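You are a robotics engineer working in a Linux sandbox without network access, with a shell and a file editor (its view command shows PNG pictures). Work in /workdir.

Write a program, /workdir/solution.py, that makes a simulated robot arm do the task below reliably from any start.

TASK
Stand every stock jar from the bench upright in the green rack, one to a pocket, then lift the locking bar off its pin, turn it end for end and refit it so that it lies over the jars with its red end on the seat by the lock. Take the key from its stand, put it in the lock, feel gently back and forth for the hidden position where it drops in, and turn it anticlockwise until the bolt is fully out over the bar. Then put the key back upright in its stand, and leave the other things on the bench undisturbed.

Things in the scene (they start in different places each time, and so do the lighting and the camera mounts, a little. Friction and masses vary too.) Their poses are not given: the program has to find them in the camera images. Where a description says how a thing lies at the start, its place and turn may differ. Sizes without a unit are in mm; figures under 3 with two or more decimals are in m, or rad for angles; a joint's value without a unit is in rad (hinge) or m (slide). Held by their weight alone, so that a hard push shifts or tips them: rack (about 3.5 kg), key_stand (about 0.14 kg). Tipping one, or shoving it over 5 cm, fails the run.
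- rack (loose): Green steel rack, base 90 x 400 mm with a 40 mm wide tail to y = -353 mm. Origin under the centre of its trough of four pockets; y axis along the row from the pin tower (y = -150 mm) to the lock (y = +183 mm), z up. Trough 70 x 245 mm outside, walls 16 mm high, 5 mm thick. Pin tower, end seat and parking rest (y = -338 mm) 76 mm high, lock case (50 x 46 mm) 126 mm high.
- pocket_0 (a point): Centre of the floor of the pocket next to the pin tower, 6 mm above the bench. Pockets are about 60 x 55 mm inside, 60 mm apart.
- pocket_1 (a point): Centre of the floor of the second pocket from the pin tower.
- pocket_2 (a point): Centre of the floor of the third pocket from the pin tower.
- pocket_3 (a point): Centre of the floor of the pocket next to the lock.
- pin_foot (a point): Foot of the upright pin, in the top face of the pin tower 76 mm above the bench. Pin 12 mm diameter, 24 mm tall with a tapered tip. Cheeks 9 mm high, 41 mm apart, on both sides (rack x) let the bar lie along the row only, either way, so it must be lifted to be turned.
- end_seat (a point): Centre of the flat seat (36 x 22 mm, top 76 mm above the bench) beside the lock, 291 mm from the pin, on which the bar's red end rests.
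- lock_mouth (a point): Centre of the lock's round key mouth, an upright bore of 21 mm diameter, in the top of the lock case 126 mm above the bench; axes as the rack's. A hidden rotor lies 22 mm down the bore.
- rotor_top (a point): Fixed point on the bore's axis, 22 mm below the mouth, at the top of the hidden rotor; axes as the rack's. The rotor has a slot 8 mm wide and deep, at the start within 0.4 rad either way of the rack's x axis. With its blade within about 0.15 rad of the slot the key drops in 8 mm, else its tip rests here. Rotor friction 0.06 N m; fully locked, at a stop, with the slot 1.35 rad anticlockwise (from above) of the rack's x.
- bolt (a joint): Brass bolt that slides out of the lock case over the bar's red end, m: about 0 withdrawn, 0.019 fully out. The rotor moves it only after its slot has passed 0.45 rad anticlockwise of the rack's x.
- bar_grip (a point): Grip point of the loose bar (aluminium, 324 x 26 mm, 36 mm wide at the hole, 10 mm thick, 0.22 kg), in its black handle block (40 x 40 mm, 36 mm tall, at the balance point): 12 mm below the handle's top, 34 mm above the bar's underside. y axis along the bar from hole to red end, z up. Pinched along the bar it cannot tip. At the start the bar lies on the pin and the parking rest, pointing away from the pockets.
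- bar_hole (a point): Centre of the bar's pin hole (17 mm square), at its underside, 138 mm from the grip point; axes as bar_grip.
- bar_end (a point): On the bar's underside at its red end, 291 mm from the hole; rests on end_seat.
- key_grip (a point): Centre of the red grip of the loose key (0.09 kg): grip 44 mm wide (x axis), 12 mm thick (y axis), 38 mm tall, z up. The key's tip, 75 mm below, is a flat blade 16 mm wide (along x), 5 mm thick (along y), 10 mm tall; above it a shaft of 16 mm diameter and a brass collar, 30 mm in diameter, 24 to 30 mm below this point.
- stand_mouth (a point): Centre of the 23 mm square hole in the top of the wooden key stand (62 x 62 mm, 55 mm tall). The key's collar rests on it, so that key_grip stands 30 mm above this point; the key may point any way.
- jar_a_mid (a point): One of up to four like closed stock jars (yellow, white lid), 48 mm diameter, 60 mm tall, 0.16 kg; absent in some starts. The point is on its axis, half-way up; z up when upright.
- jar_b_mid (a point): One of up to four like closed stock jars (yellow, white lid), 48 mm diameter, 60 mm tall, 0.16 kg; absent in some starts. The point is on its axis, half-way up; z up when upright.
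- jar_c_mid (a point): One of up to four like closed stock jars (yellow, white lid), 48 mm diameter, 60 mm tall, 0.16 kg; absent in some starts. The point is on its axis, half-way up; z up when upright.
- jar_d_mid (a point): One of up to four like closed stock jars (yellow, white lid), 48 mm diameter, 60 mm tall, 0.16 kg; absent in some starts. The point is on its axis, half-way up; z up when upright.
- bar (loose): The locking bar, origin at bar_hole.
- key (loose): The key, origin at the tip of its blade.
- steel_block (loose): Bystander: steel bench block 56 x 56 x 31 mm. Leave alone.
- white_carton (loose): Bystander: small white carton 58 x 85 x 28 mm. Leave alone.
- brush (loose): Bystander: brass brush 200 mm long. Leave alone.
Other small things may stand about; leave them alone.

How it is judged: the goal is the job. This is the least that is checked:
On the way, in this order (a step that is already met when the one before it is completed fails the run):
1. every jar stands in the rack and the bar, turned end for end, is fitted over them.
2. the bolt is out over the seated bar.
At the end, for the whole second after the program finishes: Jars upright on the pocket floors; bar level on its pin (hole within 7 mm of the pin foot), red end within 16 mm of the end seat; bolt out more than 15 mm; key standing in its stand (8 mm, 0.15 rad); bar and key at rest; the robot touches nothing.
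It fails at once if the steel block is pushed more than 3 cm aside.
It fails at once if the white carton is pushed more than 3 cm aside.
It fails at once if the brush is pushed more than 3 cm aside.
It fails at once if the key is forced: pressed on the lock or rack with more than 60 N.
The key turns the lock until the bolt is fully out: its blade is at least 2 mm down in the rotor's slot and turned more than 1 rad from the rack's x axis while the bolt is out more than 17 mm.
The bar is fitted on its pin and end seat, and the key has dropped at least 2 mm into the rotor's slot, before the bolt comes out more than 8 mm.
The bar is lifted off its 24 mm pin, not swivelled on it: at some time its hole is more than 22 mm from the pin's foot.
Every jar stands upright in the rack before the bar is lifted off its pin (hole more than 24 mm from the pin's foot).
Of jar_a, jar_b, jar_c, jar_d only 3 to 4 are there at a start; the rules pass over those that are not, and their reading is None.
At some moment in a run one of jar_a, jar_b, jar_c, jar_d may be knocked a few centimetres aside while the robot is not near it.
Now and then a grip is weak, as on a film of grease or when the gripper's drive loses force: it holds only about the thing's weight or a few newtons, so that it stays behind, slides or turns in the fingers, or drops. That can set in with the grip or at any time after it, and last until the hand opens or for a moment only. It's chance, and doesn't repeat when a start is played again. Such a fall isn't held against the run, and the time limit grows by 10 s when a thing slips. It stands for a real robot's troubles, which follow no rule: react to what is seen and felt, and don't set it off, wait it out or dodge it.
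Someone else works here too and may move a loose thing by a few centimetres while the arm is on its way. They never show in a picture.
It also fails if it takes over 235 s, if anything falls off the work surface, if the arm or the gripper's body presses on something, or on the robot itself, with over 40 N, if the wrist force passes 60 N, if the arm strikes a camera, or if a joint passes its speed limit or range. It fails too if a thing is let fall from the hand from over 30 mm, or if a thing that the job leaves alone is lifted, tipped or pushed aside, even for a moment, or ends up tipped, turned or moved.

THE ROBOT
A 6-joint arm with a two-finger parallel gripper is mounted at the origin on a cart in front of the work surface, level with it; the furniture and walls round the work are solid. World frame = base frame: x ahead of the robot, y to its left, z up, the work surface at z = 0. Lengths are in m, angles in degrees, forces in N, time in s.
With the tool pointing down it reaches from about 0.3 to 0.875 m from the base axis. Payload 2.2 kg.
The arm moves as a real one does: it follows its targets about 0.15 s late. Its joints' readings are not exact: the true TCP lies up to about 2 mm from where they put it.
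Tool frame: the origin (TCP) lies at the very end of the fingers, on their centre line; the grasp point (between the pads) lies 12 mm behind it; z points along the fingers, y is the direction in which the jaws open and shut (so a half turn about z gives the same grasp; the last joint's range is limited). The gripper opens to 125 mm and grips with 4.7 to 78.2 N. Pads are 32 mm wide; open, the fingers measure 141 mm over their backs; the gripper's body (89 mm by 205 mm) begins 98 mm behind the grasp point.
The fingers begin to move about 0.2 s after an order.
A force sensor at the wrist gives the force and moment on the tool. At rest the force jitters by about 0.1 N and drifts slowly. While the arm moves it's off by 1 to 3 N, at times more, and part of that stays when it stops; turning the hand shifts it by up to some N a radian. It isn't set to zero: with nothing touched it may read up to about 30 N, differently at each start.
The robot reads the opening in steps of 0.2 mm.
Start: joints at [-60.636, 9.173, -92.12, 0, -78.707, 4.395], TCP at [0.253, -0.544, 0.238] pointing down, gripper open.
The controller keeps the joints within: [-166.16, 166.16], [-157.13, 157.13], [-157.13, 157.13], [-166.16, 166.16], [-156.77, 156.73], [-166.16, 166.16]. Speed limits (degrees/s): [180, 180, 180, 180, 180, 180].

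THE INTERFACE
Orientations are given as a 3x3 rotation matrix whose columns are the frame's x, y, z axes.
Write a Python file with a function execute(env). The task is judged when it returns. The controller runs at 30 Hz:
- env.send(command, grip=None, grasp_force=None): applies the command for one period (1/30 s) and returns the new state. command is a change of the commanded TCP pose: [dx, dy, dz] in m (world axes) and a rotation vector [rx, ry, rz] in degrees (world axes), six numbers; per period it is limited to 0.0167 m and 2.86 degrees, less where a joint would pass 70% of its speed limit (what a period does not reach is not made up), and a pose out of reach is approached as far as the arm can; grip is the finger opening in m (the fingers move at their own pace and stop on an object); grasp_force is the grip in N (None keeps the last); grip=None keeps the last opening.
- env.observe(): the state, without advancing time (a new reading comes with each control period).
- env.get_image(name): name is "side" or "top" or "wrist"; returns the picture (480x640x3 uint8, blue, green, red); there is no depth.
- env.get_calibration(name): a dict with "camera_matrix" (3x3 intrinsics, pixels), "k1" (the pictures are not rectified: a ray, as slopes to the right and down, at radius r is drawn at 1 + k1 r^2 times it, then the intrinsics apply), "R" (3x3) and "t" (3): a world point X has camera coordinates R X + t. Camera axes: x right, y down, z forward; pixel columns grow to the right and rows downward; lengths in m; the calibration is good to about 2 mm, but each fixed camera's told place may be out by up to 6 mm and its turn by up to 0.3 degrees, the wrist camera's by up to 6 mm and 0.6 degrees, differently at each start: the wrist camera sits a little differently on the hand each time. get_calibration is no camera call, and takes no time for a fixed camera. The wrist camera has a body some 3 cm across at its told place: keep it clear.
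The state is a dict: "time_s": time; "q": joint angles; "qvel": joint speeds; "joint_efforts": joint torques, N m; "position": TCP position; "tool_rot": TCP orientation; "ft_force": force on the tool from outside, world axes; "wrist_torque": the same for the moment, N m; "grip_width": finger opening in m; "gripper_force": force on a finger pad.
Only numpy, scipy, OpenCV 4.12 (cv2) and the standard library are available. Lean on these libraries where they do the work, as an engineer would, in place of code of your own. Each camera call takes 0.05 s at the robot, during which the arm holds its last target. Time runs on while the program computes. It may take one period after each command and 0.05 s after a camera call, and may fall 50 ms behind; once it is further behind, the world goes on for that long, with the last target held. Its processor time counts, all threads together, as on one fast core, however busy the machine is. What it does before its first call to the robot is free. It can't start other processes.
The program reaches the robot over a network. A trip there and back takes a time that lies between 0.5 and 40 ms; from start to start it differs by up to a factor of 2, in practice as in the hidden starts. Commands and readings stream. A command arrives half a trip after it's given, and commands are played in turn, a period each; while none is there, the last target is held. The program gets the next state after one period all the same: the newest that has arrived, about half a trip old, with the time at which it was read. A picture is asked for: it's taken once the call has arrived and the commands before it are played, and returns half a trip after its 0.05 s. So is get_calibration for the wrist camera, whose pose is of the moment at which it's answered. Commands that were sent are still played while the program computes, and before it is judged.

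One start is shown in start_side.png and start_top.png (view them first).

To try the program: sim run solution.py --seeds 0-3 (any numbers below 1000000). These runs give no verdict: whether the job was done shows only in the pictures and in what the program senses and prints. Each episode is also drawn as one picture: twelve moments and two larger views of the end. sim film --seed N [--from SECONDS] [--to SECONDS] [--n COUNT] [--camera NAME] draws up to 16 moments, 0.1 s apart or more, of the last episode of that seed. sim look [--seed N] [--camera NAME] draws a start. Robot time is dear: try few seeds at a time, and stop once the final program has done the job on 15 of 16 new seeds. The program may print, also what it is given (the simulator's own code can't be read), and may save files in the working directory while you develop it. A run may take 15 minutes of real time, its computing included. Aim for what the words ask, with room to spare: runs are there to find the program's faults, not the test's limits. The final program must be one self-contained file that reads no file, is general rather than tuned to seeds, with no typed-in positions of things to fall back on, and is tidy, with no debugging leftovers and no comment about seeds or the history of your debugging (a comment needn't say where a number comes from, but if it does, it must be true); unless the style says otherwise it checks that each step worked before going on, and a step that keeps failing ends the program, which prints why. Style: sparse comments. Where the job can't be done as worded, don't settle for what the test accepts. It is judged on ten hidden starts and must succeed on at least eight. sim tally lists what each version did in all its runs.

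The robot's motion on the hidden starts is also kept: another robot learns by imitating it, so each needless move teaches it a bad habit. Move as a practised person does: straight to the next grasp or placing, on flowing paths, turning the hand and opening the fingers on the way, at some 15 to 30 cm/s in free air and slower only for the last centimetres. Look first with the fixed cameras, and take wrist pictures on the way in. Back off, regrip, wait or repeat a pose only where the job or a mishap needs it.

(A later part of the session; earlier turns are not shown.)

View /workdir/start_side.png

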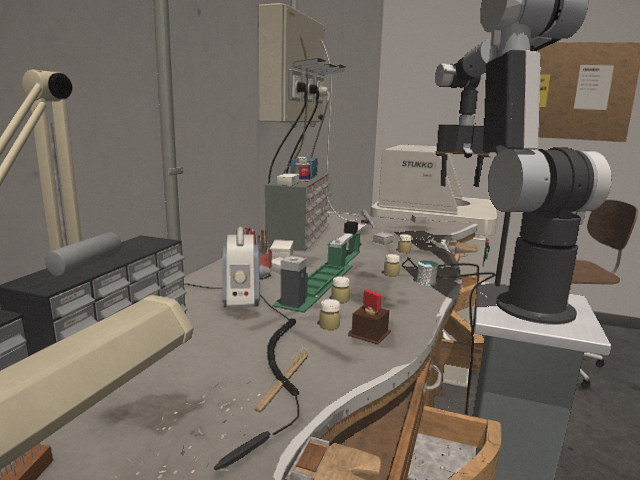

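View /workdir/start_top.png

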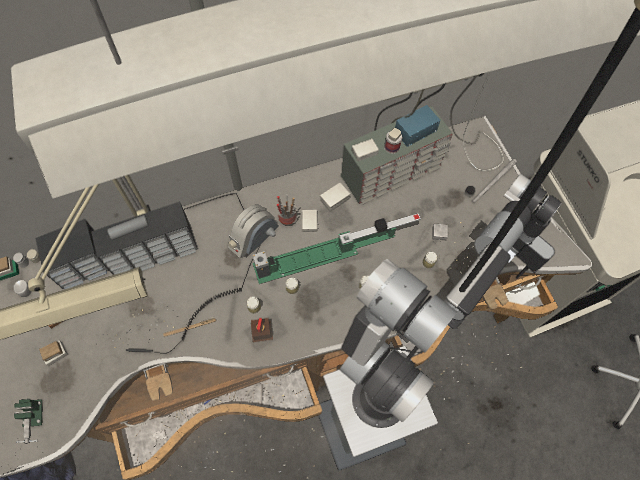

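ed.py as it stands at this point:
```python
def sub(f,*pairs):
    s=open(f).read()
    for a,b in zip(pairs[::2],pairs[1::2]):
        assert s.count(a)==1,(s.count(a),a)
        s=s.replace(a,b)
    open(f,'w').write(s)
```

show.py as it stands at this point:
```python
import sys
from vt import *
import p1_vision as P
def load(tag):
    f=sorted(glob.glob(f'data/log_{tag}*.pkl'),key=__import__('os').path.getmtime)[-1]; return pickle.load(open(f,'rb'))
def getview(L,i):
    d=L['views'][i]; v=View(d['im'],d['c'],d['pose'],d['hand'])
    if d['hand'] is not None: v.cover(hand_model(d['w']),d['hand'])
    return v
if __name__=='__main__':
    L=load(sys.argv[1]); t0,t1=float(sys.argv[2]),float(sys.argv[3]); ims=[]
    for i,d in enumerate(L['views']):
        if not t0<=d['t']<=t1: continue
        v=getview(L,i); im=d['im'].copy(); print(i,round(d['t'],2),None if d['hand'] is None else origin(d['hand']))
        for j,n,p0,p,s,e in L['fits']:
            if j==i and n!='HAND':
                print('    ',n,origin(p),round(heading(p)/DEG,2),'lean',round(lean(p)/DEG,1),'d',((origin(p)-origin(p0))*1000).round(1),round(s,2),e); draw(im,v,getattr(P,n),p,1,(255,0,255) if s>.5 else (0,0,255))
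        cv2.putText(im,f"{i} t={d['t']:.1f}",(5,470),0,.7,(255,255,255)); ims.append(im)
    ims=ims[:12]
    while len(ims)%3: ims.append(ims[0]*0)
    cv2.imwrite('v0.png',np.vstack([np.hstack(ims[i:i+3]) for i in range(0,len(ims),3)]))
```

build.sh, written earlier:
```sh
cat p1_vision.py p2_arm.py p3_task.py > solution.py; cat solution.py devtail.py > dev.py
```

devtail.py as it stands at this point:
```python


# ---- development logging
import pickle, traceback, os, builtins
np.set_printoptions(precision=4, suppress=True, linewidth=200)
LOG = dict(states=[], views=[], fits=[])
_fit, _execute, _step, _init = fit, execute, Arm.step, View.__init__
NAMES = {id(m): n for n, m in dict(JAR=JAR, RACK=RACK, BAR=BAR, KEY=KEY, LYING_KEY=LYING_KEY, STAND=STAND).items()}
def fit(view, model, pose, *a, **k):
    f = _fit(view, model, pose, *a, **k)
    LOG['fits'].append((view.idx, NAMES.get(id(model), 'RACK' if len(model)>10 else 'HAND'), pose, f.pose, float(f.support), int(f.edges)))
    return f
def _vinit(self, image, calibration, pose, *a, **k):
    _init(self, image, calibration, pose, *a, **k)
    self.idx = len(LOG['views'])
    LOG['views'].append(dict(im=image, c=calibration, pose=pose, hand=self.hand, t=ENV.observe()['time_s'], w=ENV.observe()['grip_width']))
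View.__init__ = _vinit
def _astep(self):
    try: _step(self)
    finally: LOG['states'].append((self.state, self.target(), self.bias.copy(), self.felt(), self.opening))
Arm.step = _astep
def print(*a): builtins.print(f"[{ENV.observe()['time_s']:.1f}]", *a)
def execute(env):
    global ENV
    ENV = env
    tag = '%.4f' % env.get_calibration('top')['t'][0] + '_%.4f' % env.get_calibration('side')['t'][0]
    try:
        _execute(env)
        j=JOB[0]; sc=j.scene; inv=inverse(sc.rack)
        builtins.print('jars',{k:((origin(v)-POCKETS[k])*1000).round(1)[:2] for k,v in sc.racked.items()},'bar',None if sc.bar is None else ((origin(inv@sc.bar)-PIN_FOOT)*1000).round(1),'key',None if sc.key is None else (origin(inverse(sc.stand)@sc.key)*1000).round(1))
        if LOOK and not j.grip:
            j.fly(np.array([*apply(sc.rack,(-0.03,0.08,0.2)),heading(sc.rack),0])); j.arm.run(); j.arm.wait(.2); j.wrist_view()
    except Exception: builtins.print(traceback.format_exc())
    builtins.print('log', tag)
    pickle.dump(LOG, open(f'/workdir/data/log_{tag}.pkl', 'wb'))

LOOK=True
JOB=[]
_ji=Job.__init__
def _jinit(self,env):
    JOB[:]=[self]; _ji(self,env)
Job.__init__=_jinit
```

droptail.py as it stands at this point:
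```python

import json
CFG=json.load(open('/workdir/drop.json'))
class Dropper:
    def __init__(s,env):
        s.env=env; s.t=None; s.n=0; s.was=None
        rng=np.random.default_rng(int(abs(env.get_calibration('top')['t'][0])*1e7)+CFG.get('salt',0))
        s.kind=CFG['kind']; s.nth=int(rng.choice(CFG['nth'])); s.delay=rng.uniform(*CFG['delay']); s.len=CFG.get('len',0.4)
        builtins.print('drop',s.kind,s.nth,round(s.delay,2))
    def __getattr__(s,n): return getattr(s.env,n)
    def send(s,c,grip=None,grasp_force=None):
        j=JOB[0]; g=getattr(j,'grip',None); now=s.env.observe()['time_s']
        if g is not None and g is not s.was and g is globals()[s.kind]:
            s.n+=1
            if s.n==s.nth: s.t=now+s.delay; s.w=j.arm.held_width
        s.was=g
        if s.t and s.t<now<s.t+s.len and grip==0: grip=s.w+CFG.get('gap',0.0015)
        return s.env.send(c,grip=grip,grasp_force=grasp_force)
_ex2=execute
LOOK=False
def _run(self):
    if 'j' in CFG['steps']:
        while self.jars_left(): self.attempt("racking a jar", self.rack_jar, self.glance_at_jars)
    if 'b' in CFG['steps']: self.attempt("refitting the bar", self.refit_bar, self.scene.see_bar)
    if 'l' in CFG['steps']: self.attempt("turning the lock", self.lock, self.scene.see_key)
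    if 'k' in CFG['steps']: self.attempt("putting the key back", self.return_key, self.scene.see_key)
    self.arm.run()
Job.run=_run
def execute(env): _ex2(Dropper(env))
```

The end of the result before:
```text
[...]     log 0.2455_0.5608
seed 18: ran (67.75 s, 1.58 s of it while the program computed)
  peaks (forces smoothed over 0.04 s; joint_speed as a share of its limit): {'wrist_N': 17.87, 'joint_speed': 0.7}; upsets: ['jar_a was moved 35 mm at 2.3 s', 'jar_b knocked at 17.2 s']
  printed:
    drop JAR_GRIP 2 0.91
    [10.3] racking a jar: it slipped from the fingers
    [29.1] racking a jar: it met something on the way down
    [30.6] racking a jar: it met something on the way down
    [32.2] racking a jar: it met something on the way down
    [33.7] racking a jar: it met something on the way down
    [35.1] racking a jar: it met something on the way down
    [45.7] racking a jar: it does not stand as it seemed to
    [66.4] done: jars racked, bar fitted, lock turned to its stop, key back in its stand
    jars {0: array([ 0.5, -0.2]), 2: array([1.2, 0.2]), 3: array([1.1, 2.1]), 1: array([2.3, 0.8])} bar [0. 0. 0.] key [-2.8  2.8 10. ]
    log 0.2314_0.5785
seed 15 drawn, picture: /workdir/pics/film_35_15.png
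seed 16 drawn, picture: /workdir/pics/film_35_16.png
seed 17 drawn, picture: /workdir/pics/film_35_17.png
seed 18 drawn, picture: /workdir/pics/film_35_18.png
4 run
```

```bash
cd /workdir; ls -t data | head -5; sim film --seed 15 --from 10 --to 21 --n 12 --camera wrist; sim film --seed 16 --from 8.8 --to 30 --n 16 --camera wrist; sim film --seed 18 --from 20 --to 66 --n 16 --camera wrist
```

```text
log_0.2314_0.5785.pkl
log_0.2455_0.5608.pkl
log_0.2350_0.5904.pkl
log_0.2207_0.5809.pkl
log_0.2407_0.5825.pkl
picture: /workdir/pics/part_2_15.png
picture: /workdir/pics/part_3_16.png
picture: /workdir/pics/part_4_18.png
```

View /workdir/pics/part_2_15.png

View /workdir/pics/part_3_16.png

View /workdir/pics/part_4_18.png

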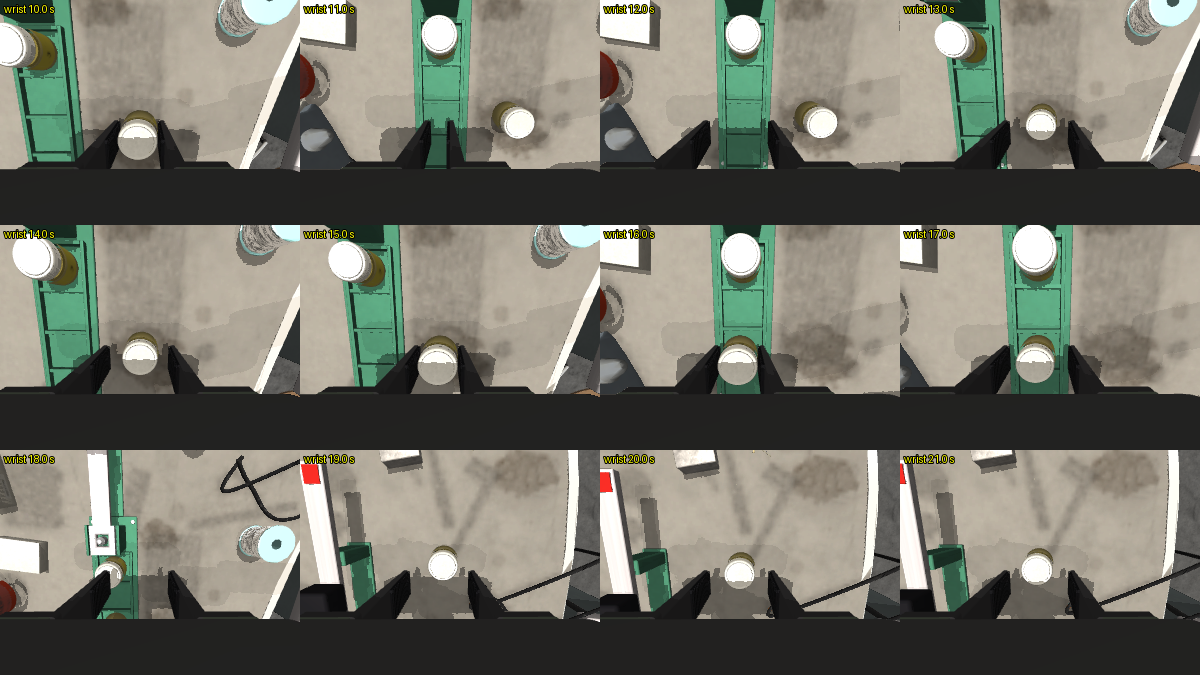

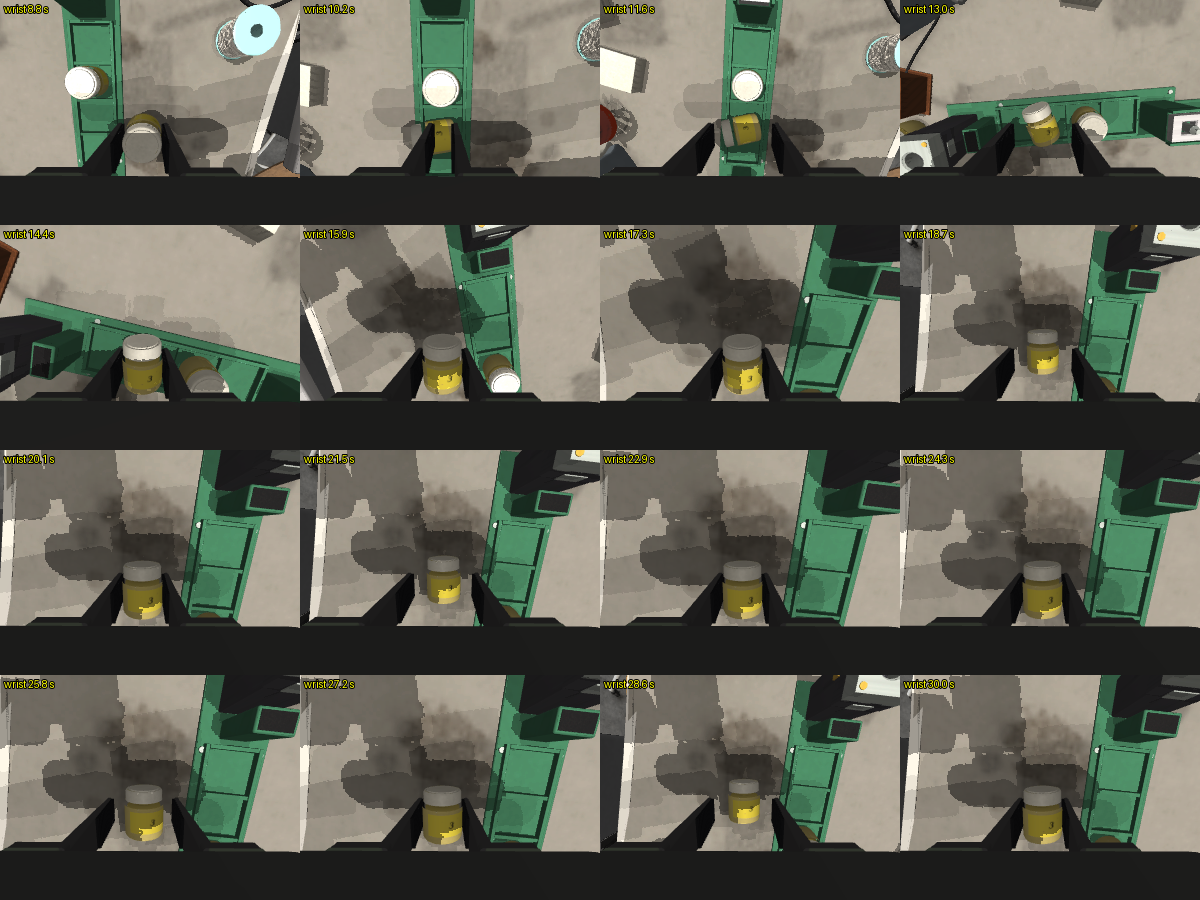

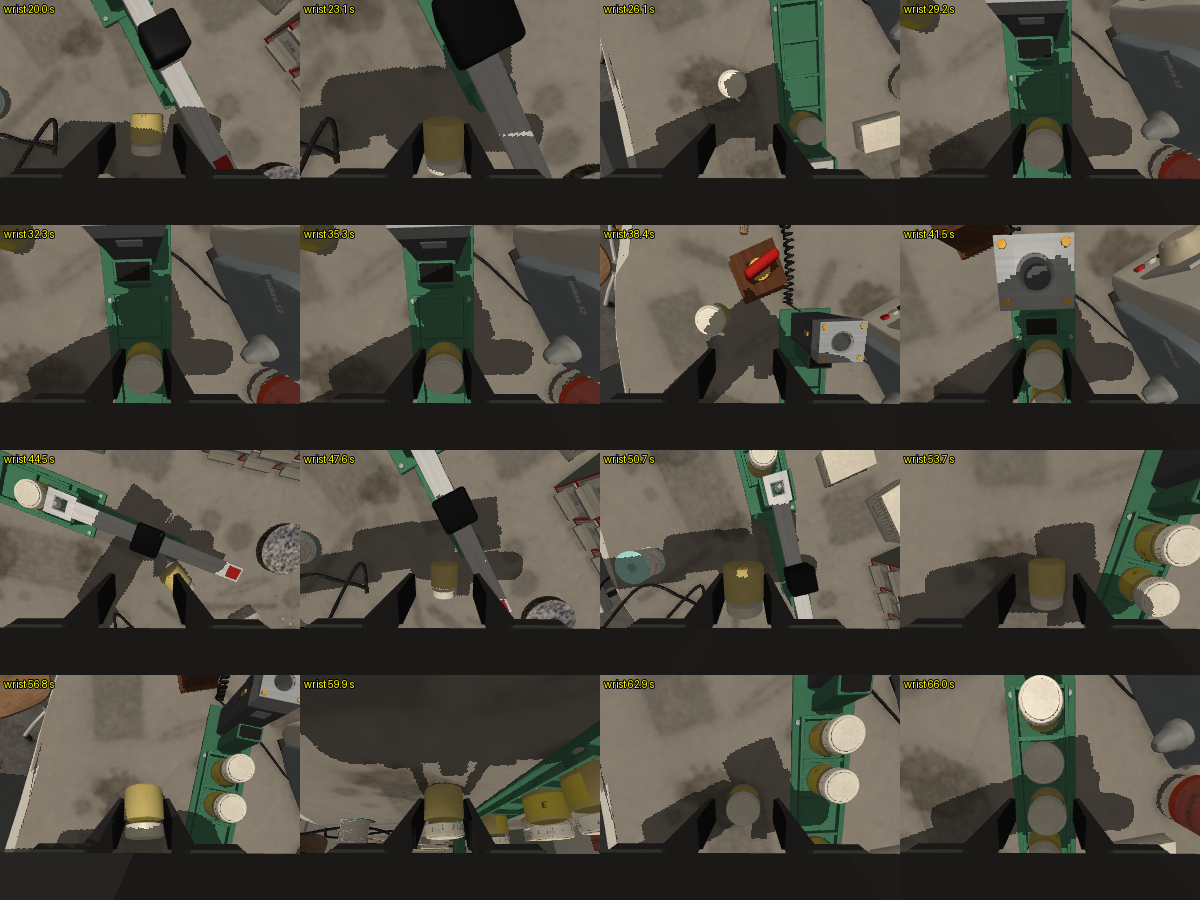

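```bash
cd /workdir; python3 - <<'E'
from ed import sub
sub('devtail.py',"    try: _step(self)\n","    if self.state['time_s']>CAP: raise KeyboardInterrupt\n    try: _step(self)\n","except Exception:","except BaseException:","LOOK=True","LOOK=True\nCAP=100")
sub('droptail.py',"LOOK=False","LOOK=False\nCAP=CFG.get('cap',60)")
from show import *
L=load('0.2314')
for s,tg,b,f,o in L['states'][::4]:
    if 17<s['time_s']<30: print(round(s['time_s'],1),s['q'].round(),s['qvel'].round(),(tg[3:]/DEG).round(),((s['position']-tg[:3])*1000).round(),round(heading(toolpose(s))/DEG,1))
E
sh build.sh; echo '{"kind":"JAR_GRIP","nth":[2],"delay":[0.67,0.67],"steps":"j","cap":23}' > drop.json; sim run drop.py --seeds 15 | tail -22
```

```text
17.1 [  -7.  -10. -122.   10.  -52.  -31.] [ -50.   16.   20.   32.  -27. -121.] [30. 18.] [ 7. 49. -5.] 18.9
17.2 [ -13.   -8. -119.   13.  -55.  -46.] [ -44.   22.   24.   20.  -29. -107.] [37. 17.] [ 8. 48. -5.] 26.6
17.4 [ -18.   -5. -116.   15.  -59.  -59.] [-36.  24.  25.   9. -27. -91.] [44. 16.] [ 7. 46. -5.] 34.1
17.5 [ -23.   -2. -113.   16.  -62.  -70.] [-28.  23.  24.   2. -23. -78.] [51. 15.] [ 8. 47. -4.] 41.1
17.7 [ -27.    2. -109.   16.  -66.  -82.] [-19.  22.  18.  -1. -10. -58.] [57. 14.] [ 7. 37.  7.] 49.4
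17.8 [ -29.    5. -107.   15.  -66.  -89.] [-13.  22.  10.  -2.  -0. -45.] [61. 14.] [ 5. 29. 15.] 54.2
18.0 [ -30.    8. -106.   15.  -66.  -94.] [ -8.  20.   3.  -1.   9. -30.] [62. 13.] [ 3. 22. 19.] 57.6
18.1 [ -31.   11. -106.   15.  -63.  -98.] [ -2.  12.  -3.   1.  12. -11.] [63. 13.] [ 1. 12. 19.] 59.8
18.3 [ -31.   13. -107.   16.  -61.  -99.] [-0. 13. -5.  2. 15. -6.] [63. 13.] [ 3. 11. 18.] 60.1
18.4 [ -31.   15. -107.   16.  -59. -100.] [-0. 11. -3.  2. 14. -5.] [63. 13.] [ 1. 12. 13.] 60.2
18.6 [ -31.   16. -107.   16.  -58. -100.] [-0.  8. -2.  2.  9. -3.] [63. 13.] [ 2. 11.  6.] 60.2
18.7 [ -31.   17. -107.   16.  -57. -100.] [-0.  4. -1.  1.  5. -1.] [63. 13.] [ 2. 11.  1.] 60.1
18.8 [ -31.   17. -108.   16.  -56. -101.] [-0.  2. -0.  1.  3. -1.] [63. 13.] [ 2. 11.  1.] 60.2
18.9 [ -31.   18. -108.   16.  -56. -101.] [-0.  2. -1.  1.  3. -1.] [63. 13.] [ 2. 11.  0.] 60.2
19.1 [ -31.   18. -108.   17.  -56. -101.] [-0.  2. -0.  0.  2. -1.] [63. 13.] [ 2. 11. -1.] 60.2
19.2 [ -31.   18. -108.   17.  -55. -101.] [ 0.  1.  1.  0.  2. -1.] [63. 13.] [ 2. 11. -0.] 60.2
19.4 [ -31.   18. -108.   17.  -55. -101.] [ 0.  0.  0.  0.  1. -0.] [63. 13.] [ 3. 10. -0.] 60.2
19.5 [ -31.   18. -108.   17.  -55. -101.] [-0.  1. -1.  0. -1.  0.] [63. 13.] [ 2. 11. -6.] 60.1
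19.7 [ -31.   18. -108.   17.  -56. -101.] [-0. -7.  1. -2. -9.  3.] [63. 13.] [ -0.  12. -22.] 60.0
19.8 [ -31.   16. -107.   16.  -58. -100.] [  0. -14.   5.  -3. -14.   5.] [63. 13.] [  1.  11. -25.] 60.1
19.9 [ -31.   14. -107.   16.  -59. -100.] [  0. -11.   3.  -2. -13.   4.] [63. 13.] [  3.   9. -17.] 60.2
20.2 [ -31.   13. -106.   16.  -61.  -99.] [ 0.  0. -0. -0. -2.  1.] [63. 13.] [ 2. 10. -6.] 60.2
20.3 [ -31.   13. -106.   16.  -62.  -99.] [-0. -4.  2. -1. -7.  2.] [63. 13.] [  0.  11. -16.] 60.1
20.5 [ -31.   12. -106.   14.  -63.  -97.] [  8. -12.   2. -11.  -7.  16.] [62. 10.] [ -0.   6. -17.] 59.8
20.6 [ -29.   10. -106.   12.  -63.  -94.] [ 21. -10.  -1. -29.   1.  38.] [62.  6.] [ 1.  4. -6.] 59.4
20.8 [ -26.    9. -106.    7.  -63.  -88.] [ 25.  -3.  -5. -34.   4.  44.] [61.  2.] [1. 5. 0.] 58.9
21.0 [ -22.    9. -107.    2.  -63.  -81.] [ 12.   0.  -2. -19.   2.  23.] [60.  0.] [2. 9. 4.] 58.3
21.1 [ -21.    9. -107.    1.  -62.  -80.] [ 2.  6. -4. -5. 10.  7.] [60.  0.] [ 5.  9. 17.] 57.9
21.2 [ -21.   11. -108.    0.  -60.  -79.] [-0. 13. -7. -1. 17.  2.] [60.  0.] [ 3.  8. 23.] 57.6
21.4 [ -21.   13. -109.    0.  -57.  -79.] [ 0. 15. -6. -0. 20.  0.] [60.  0.] [ 1.  8. 22.] 57.5
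21.5 [ -21.   15. -110.    0.  -55.  -79.] [ 0. 14. -4.  0. 17.  0.] [60.  0.] [ 0.  8. 15.] 57.5
21.6 [ -21.   16. -110.    0.  -53.  -79.] [ 0.  7. -2. -0.  9. -0.] [60.  0.] [-0.  9.  2.] 57.5
21.8 [ -21.   16. -110.    0.  -53.  -79.] [ 0.  0.  0. -1.  5. -1.] [60.  0.] [ 1.  8. -2.] 57.6
21.9 [ -21.   16. -110.    0.  -52.  -79.] [ 0. -0. -0. -0.  0.  0.] [60.  0.] [ 2.  8. -3.] 57.6
22.1 [ -21.   16. -110.    0.  -53.  -79.] [-0. -3. -1.  0. -6. -0.] [60.  0.] [  2.   9. -11.] 57.6
22.2 [ -21.   16. -110.    0.  -53.  -80.] [ -2.  -6.   1.   1.  -8. -12.] [62.  0.] [  2.  13. -14.] 58.3
22.4 [ -22.   15. -110.    0.  -55.  -82.] [-3. -4.  2.  1. -5. -8.] [63.  0.] [ 2.  9. -7.] 59.8
22.5 [ -22.   14. -110.    1.  -55.  -83.] [-1.  0. -0.  0. -0. -2.] [63.  0.] [2. 8. 0.] 60.1
22.7 [ -22.   15. -110.    1.  -55.  -83.] [-0.  4.  0.  0.  6. -0.] [63.  0.] [2. 7. 5.] 60.2
22.8 [ -22.   15. -110.    1.  -54.  -83.] [-0.  5. -2.  0.  5. -0.] [63.  0.] [2. 7. 3.] 60.2
22.9 [ -22.   16. -110.    1.  -53.  -83.] [-0.  2. -1.  0.  4. -0.] [63.  0.] [1. 8. 1.] 60.2
23.1 [ -22.   16. -110.    1.  -53.  -83.] [-0.  2. -1.  0.  3. -0.] [63.  0.] [2. 7. 1.] 60.2
23.2 [ -22.   16. -110.    1.  -53.  -83.] [-0.  2. -1. -0.  3.  0.] [63.  0.] [1. 7. 0.] 60.2
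23.3 [ -22.   16. -110.    1.  -52.  -83.] [ 0.  1.  1. -0. -1. -0.] [63.  0.] [2. 7. 1.] 60.2
23.5 [ -22.   17. -110.    1.  -52.  -83.] [-0. -0. -0.  0.  0.  0.] [63.  0.] [ 2.  7. -0.] 60.2
23.6 [ -22.   17. -110.    1.  -52.  -83.] [-0.  2. -2.  1.  0. -0.] [63.  0.] [ 2.  7. -3.] 60.2
23.8 [ -22.   16. -110.    1.  -53.  -83.] [ -0.  -6.  -0.  -0. -10.  -0.] [63.  0.] [ -1.   8. -19.] 60.2
23.9 [ -22.   15. -110.    1.  -54.  -83.] [  0. -13.   5.  -0. -14.  -0.] [63.  0.] [ -1.   8. -25.] 60.2
24.1 [ -22.   13. -109.    1.  -56.  -83.] [ -0. -12.   4.   0. -15.   0.] [63.  0.] [  2.   7. -19.] 60.2
24.3 [ -22.   12. -109.    1.  -59.  -83.] [-0.  0. -0.  0. -2.  0.] [63.  0.] [ 1.  7. -4.] 60.2
24.5 [ -22.   12. -109.    1.  -59.  -83.] [-0. -3.  1. -0. -6.  0.] [63.  0.] [ -0.   7. -15.] 60.2
24.6 [ -22.   11. -108.    1.  -60.  -83.] [  0. -10.   5.  -0. -13.   0.] [63.  0.] [ -0.   4. -24.] 60.2
24.7 [ -22.    9. -108.    0.  -62.  -83.] [  6. -16.   3.   0. -17.   2.] [64.  0.] [  2.  -6. -25.] 60.4
24.9 [ -21.    7. -108.    0.  -65.  -82.] [ 12. -18.  -1.   0. -16.   4.] [65.  0.] [  4. -13. -19.] 61.2
25.0 [ -19.    4. -108.    0.  -66.  -82.] [ 17. -16.  -9.  -0.  -7.   5.] [67.  0.] [  7. -20.  -5.] 62.5
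25.1 [ -16.    2. -110.    0.  -67.  -81.] [ 21. -14. -14.  -0.  -1.   8.] [69.  0.] [  6. -24.  -2.] 64.2
25.3 [ -13.    1. -112.    0.  -67.  -80.] [ 26. -14. -14.  -0.   0.  10.] [71.  0.] [  6. -27.  -0.] 66.2
25.4 [ -10.   -1. -114.    0.  -67.  -78.] [ 29. -13. -15.  -0.   2.  12.] [73.  0.] [  5. -30.   2.] 68.5
25.5 [  -6.   -3. -115.    0.  -66.  -77.] [ 32. -10. -13.  -0.   3.  14.] [76.  0.] [  5. -31.   4.] 70.9
25.7 [  -1.   -4. -117.    0.  -66.  -75.] [ 33.  -7. -11.  -0.   4.  15.] [78.  0.] [  5. -31.   5.] 73.4
25.8 [   3.   -4. -118.    0.  -65.  -73.] [33. -3. -8. -0.  5. 15.] [81.  0.] [  5. -30.   6.] 75.8
25.9 [   8.   -5. -119.    0.  -64.  -71.] [32.  0. -6. -0.  6. 15.] [83.  0.] [  5. -27.   6.] 78.2
26.1 [  13.   -4. -120.    0.  -63.  -68.] [25.  4. -2.  1.  6. 11.] [85.  0.] [  4. -18.   7.] 81.3
26.3 [  16.   -3. -120.   -0.  -62.  -66.] [22.  6. -1. -0.  7. 10.] [87.  0.] [  4. -15.   7.] 82.9
26.4 [  19.   -3. -120.   -0.  -61.  -65.] [16.  6. -0. -0.  7.  7.] [88.  0.] [ 3. -8.  7.] 84.3
26.6 [  21.   -1. -120.   -0.  -60.  -64.] [ 5.  6. -1. -0.  6.  3.] [88.  0.] [1. 3. 7.] 85.4
26.7 [  21.   -1. -120.   -0.  -59.  -64.] [ 1.  9. -4. -0. 13.  1.] [88.  0.] [ 2.  6. 16.] 85.6
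26.9 [  21.    1. -121.   -0.  -57.  -64.] [ 0. 14. -6.  0. 18.  0.] [88.  0.] [ 2.  6. 18.] 85.6
27.0 [  21.    3. -122.   -0.  -54.  -64.] [-0. 13. -4.  0. 16. -0.] [88.  0.] [ 0.  5. 12.] 85.6
27.1 [  21.    4. -122.   -0.  -53.  -64.] [-0.  5. -1. -0.  6. -0.] [88.  0.] [-0.  5. -0.] 85.6
27.2 [  21.    4. -122.   -0.  -52.  -64.] [ 0.  0.  0.  1. -2.  1.] [88.  0.] [ 1.  6. -2.] 85.6
27.4 [  21.    4. -122.   -0.  -52.  -64.] [ 0.  0. -0. -0.  0.  0.] [88.  0.] [ 1.  6. -3.] 85.6
27.5 [  21.    4. -122.   -0.  -53.  -64.] [ 0. -4. -0.  0. -7.  0.] [88.  0.] [  1.   6. -13.] 85.6
27.6 [  21.    3. -122.   -0.  -54.  -64.] [  0. -10.   3.  -0. -13.  -0.] [88.  0.] [ -2.   5. -20.] 85.7
27.8 [  21.    2. -121.   -0.  -56.  -64.] [ -0.  -8.   9.   0. -16.  -1.] [88.  0.] [ -8.   4. -21.] 85.7
27.9 [  21.    2. -119.   -0.  -58.  -64.] [ -2.   4.  21.  -0. -15.  -2.] [88.  0.] [-18.   2. -17.] 85.8
28.1 [  21.    4. -114.   -0.  -60.  -65.] [-4. 21. 30. -0. -3. -3.] [88.  0.] [-24.   0.  -6.] 85.8
28.2 [  20.    7. -110.   -0.  -61.  -65.] [-4. 29. 31.  0. -3. -3.] [88.  0.] [-26.  -1.   1.] 85.7
28.4 [  20.   11. -106.    0.  -61.  -66.] [-2. 28. 28.  0. -1. -2.] [88.  0.] [-21.   0.   5.] 85.7
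28.5 [  20.   14. -103.    0.  -61.  -66.] [-1. 21. 18.  0.  1. -1.] [88.  0.] [-11.   2.   6.] 85.6
28.7 [  20.   17. -102.    0.  -60.  -66.] [-0.  6.  0.  0.  5. -0.] [88.  0.] [-1.  5.  6.] 85.5
28.8 [  20.   17. -102.    0.  -59.  -66.] [-0.  4. -1. -0.  9. -1.] [88.  0.] [ 2.  6. 11.] 85.5
28.9 [  20.   18. -102.    0.  -58.  -66.] [-0.  7. -4.  1.  9. -1.] [88.  0.] [ 2.  6. 12.] 85.6
29.1 [  19.   19. -103.    0.  -57.  -66.] [-0.  6. -2. -0.  8. -0.] [88.  0.] [0. 5. 5.] 85.7
29.2 [  19.   19. -103.    0.  -57.  -66.] [-0. -0. -1. -0.  2.  1.] [88.  0.] [4. 5. 2.] 85.7
29.4 [  19.   19. -103.    0.  -57.  -66.] [-0.  0.  0.  0. -0. -0.] [88.  0.] [ 4.  5. -4.] 85.7
29.5 [  19.   19. -103.    0.  -57.  -66.] [  0.  -4.  -2.   1. -10.  -0.] [88.  0.] [  1.   5. -16.] 85.7
29.6 [  19.   18. -103.    0.  -58.  -66.] [ 0. -8.  5. -0. -7. -0.] [88.  0.] [ -1.   4. -15.] 85.7
29.8 [  19.   18. -102.    0.  -59.  -66.] [ 0. -1. -0.  0. -2.  0.] [88.  0.] [ 2.  6. -2.] 85.7
29.9 [  19.   18. -102.    0.  -59.  -66.] [ 0. -0.  0.  0. -0.  0.] [88.  0.] [ 1.  5. -0.] 85.7
        scene.see_jars(view)
        ~~~~~~~~~~~~~~^^^^^^
      File "/workdir/drop.py", line 703, in see_jars
        found = self.fit_jar(view, jar, (10, 5, 3))
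      File "/workdir/drop.py", line 697, in fit_jar
        return fit(view, JAR, level((*pose[:2, 3], height)), STANDING, reaches)
      File "/workdir/drop.py", line 1432, in fit
        f = _fit(view, model, pose, *a, **k)
      File "/workdir/drop.py", line 293, in fit
        view.idle()
        ~~~~~~~~~^^
      File "/workdir/drop.py", line 528, in keep_moving
        self.step()
        ~~~~~~~~~^^
      File "/workdir/drop.py", line 1441, in _astep
        if self.state['time_s']>CAP: raise KeyboardInterrupt
                                     ^^^^^^^^^^^^^^^^^^^^^^^
    KeyboardInterrupt
    
    log 0.2254_0.5863
seed 15 drawn, picture: /workdir/pics/film_36_15.png
1 run
```

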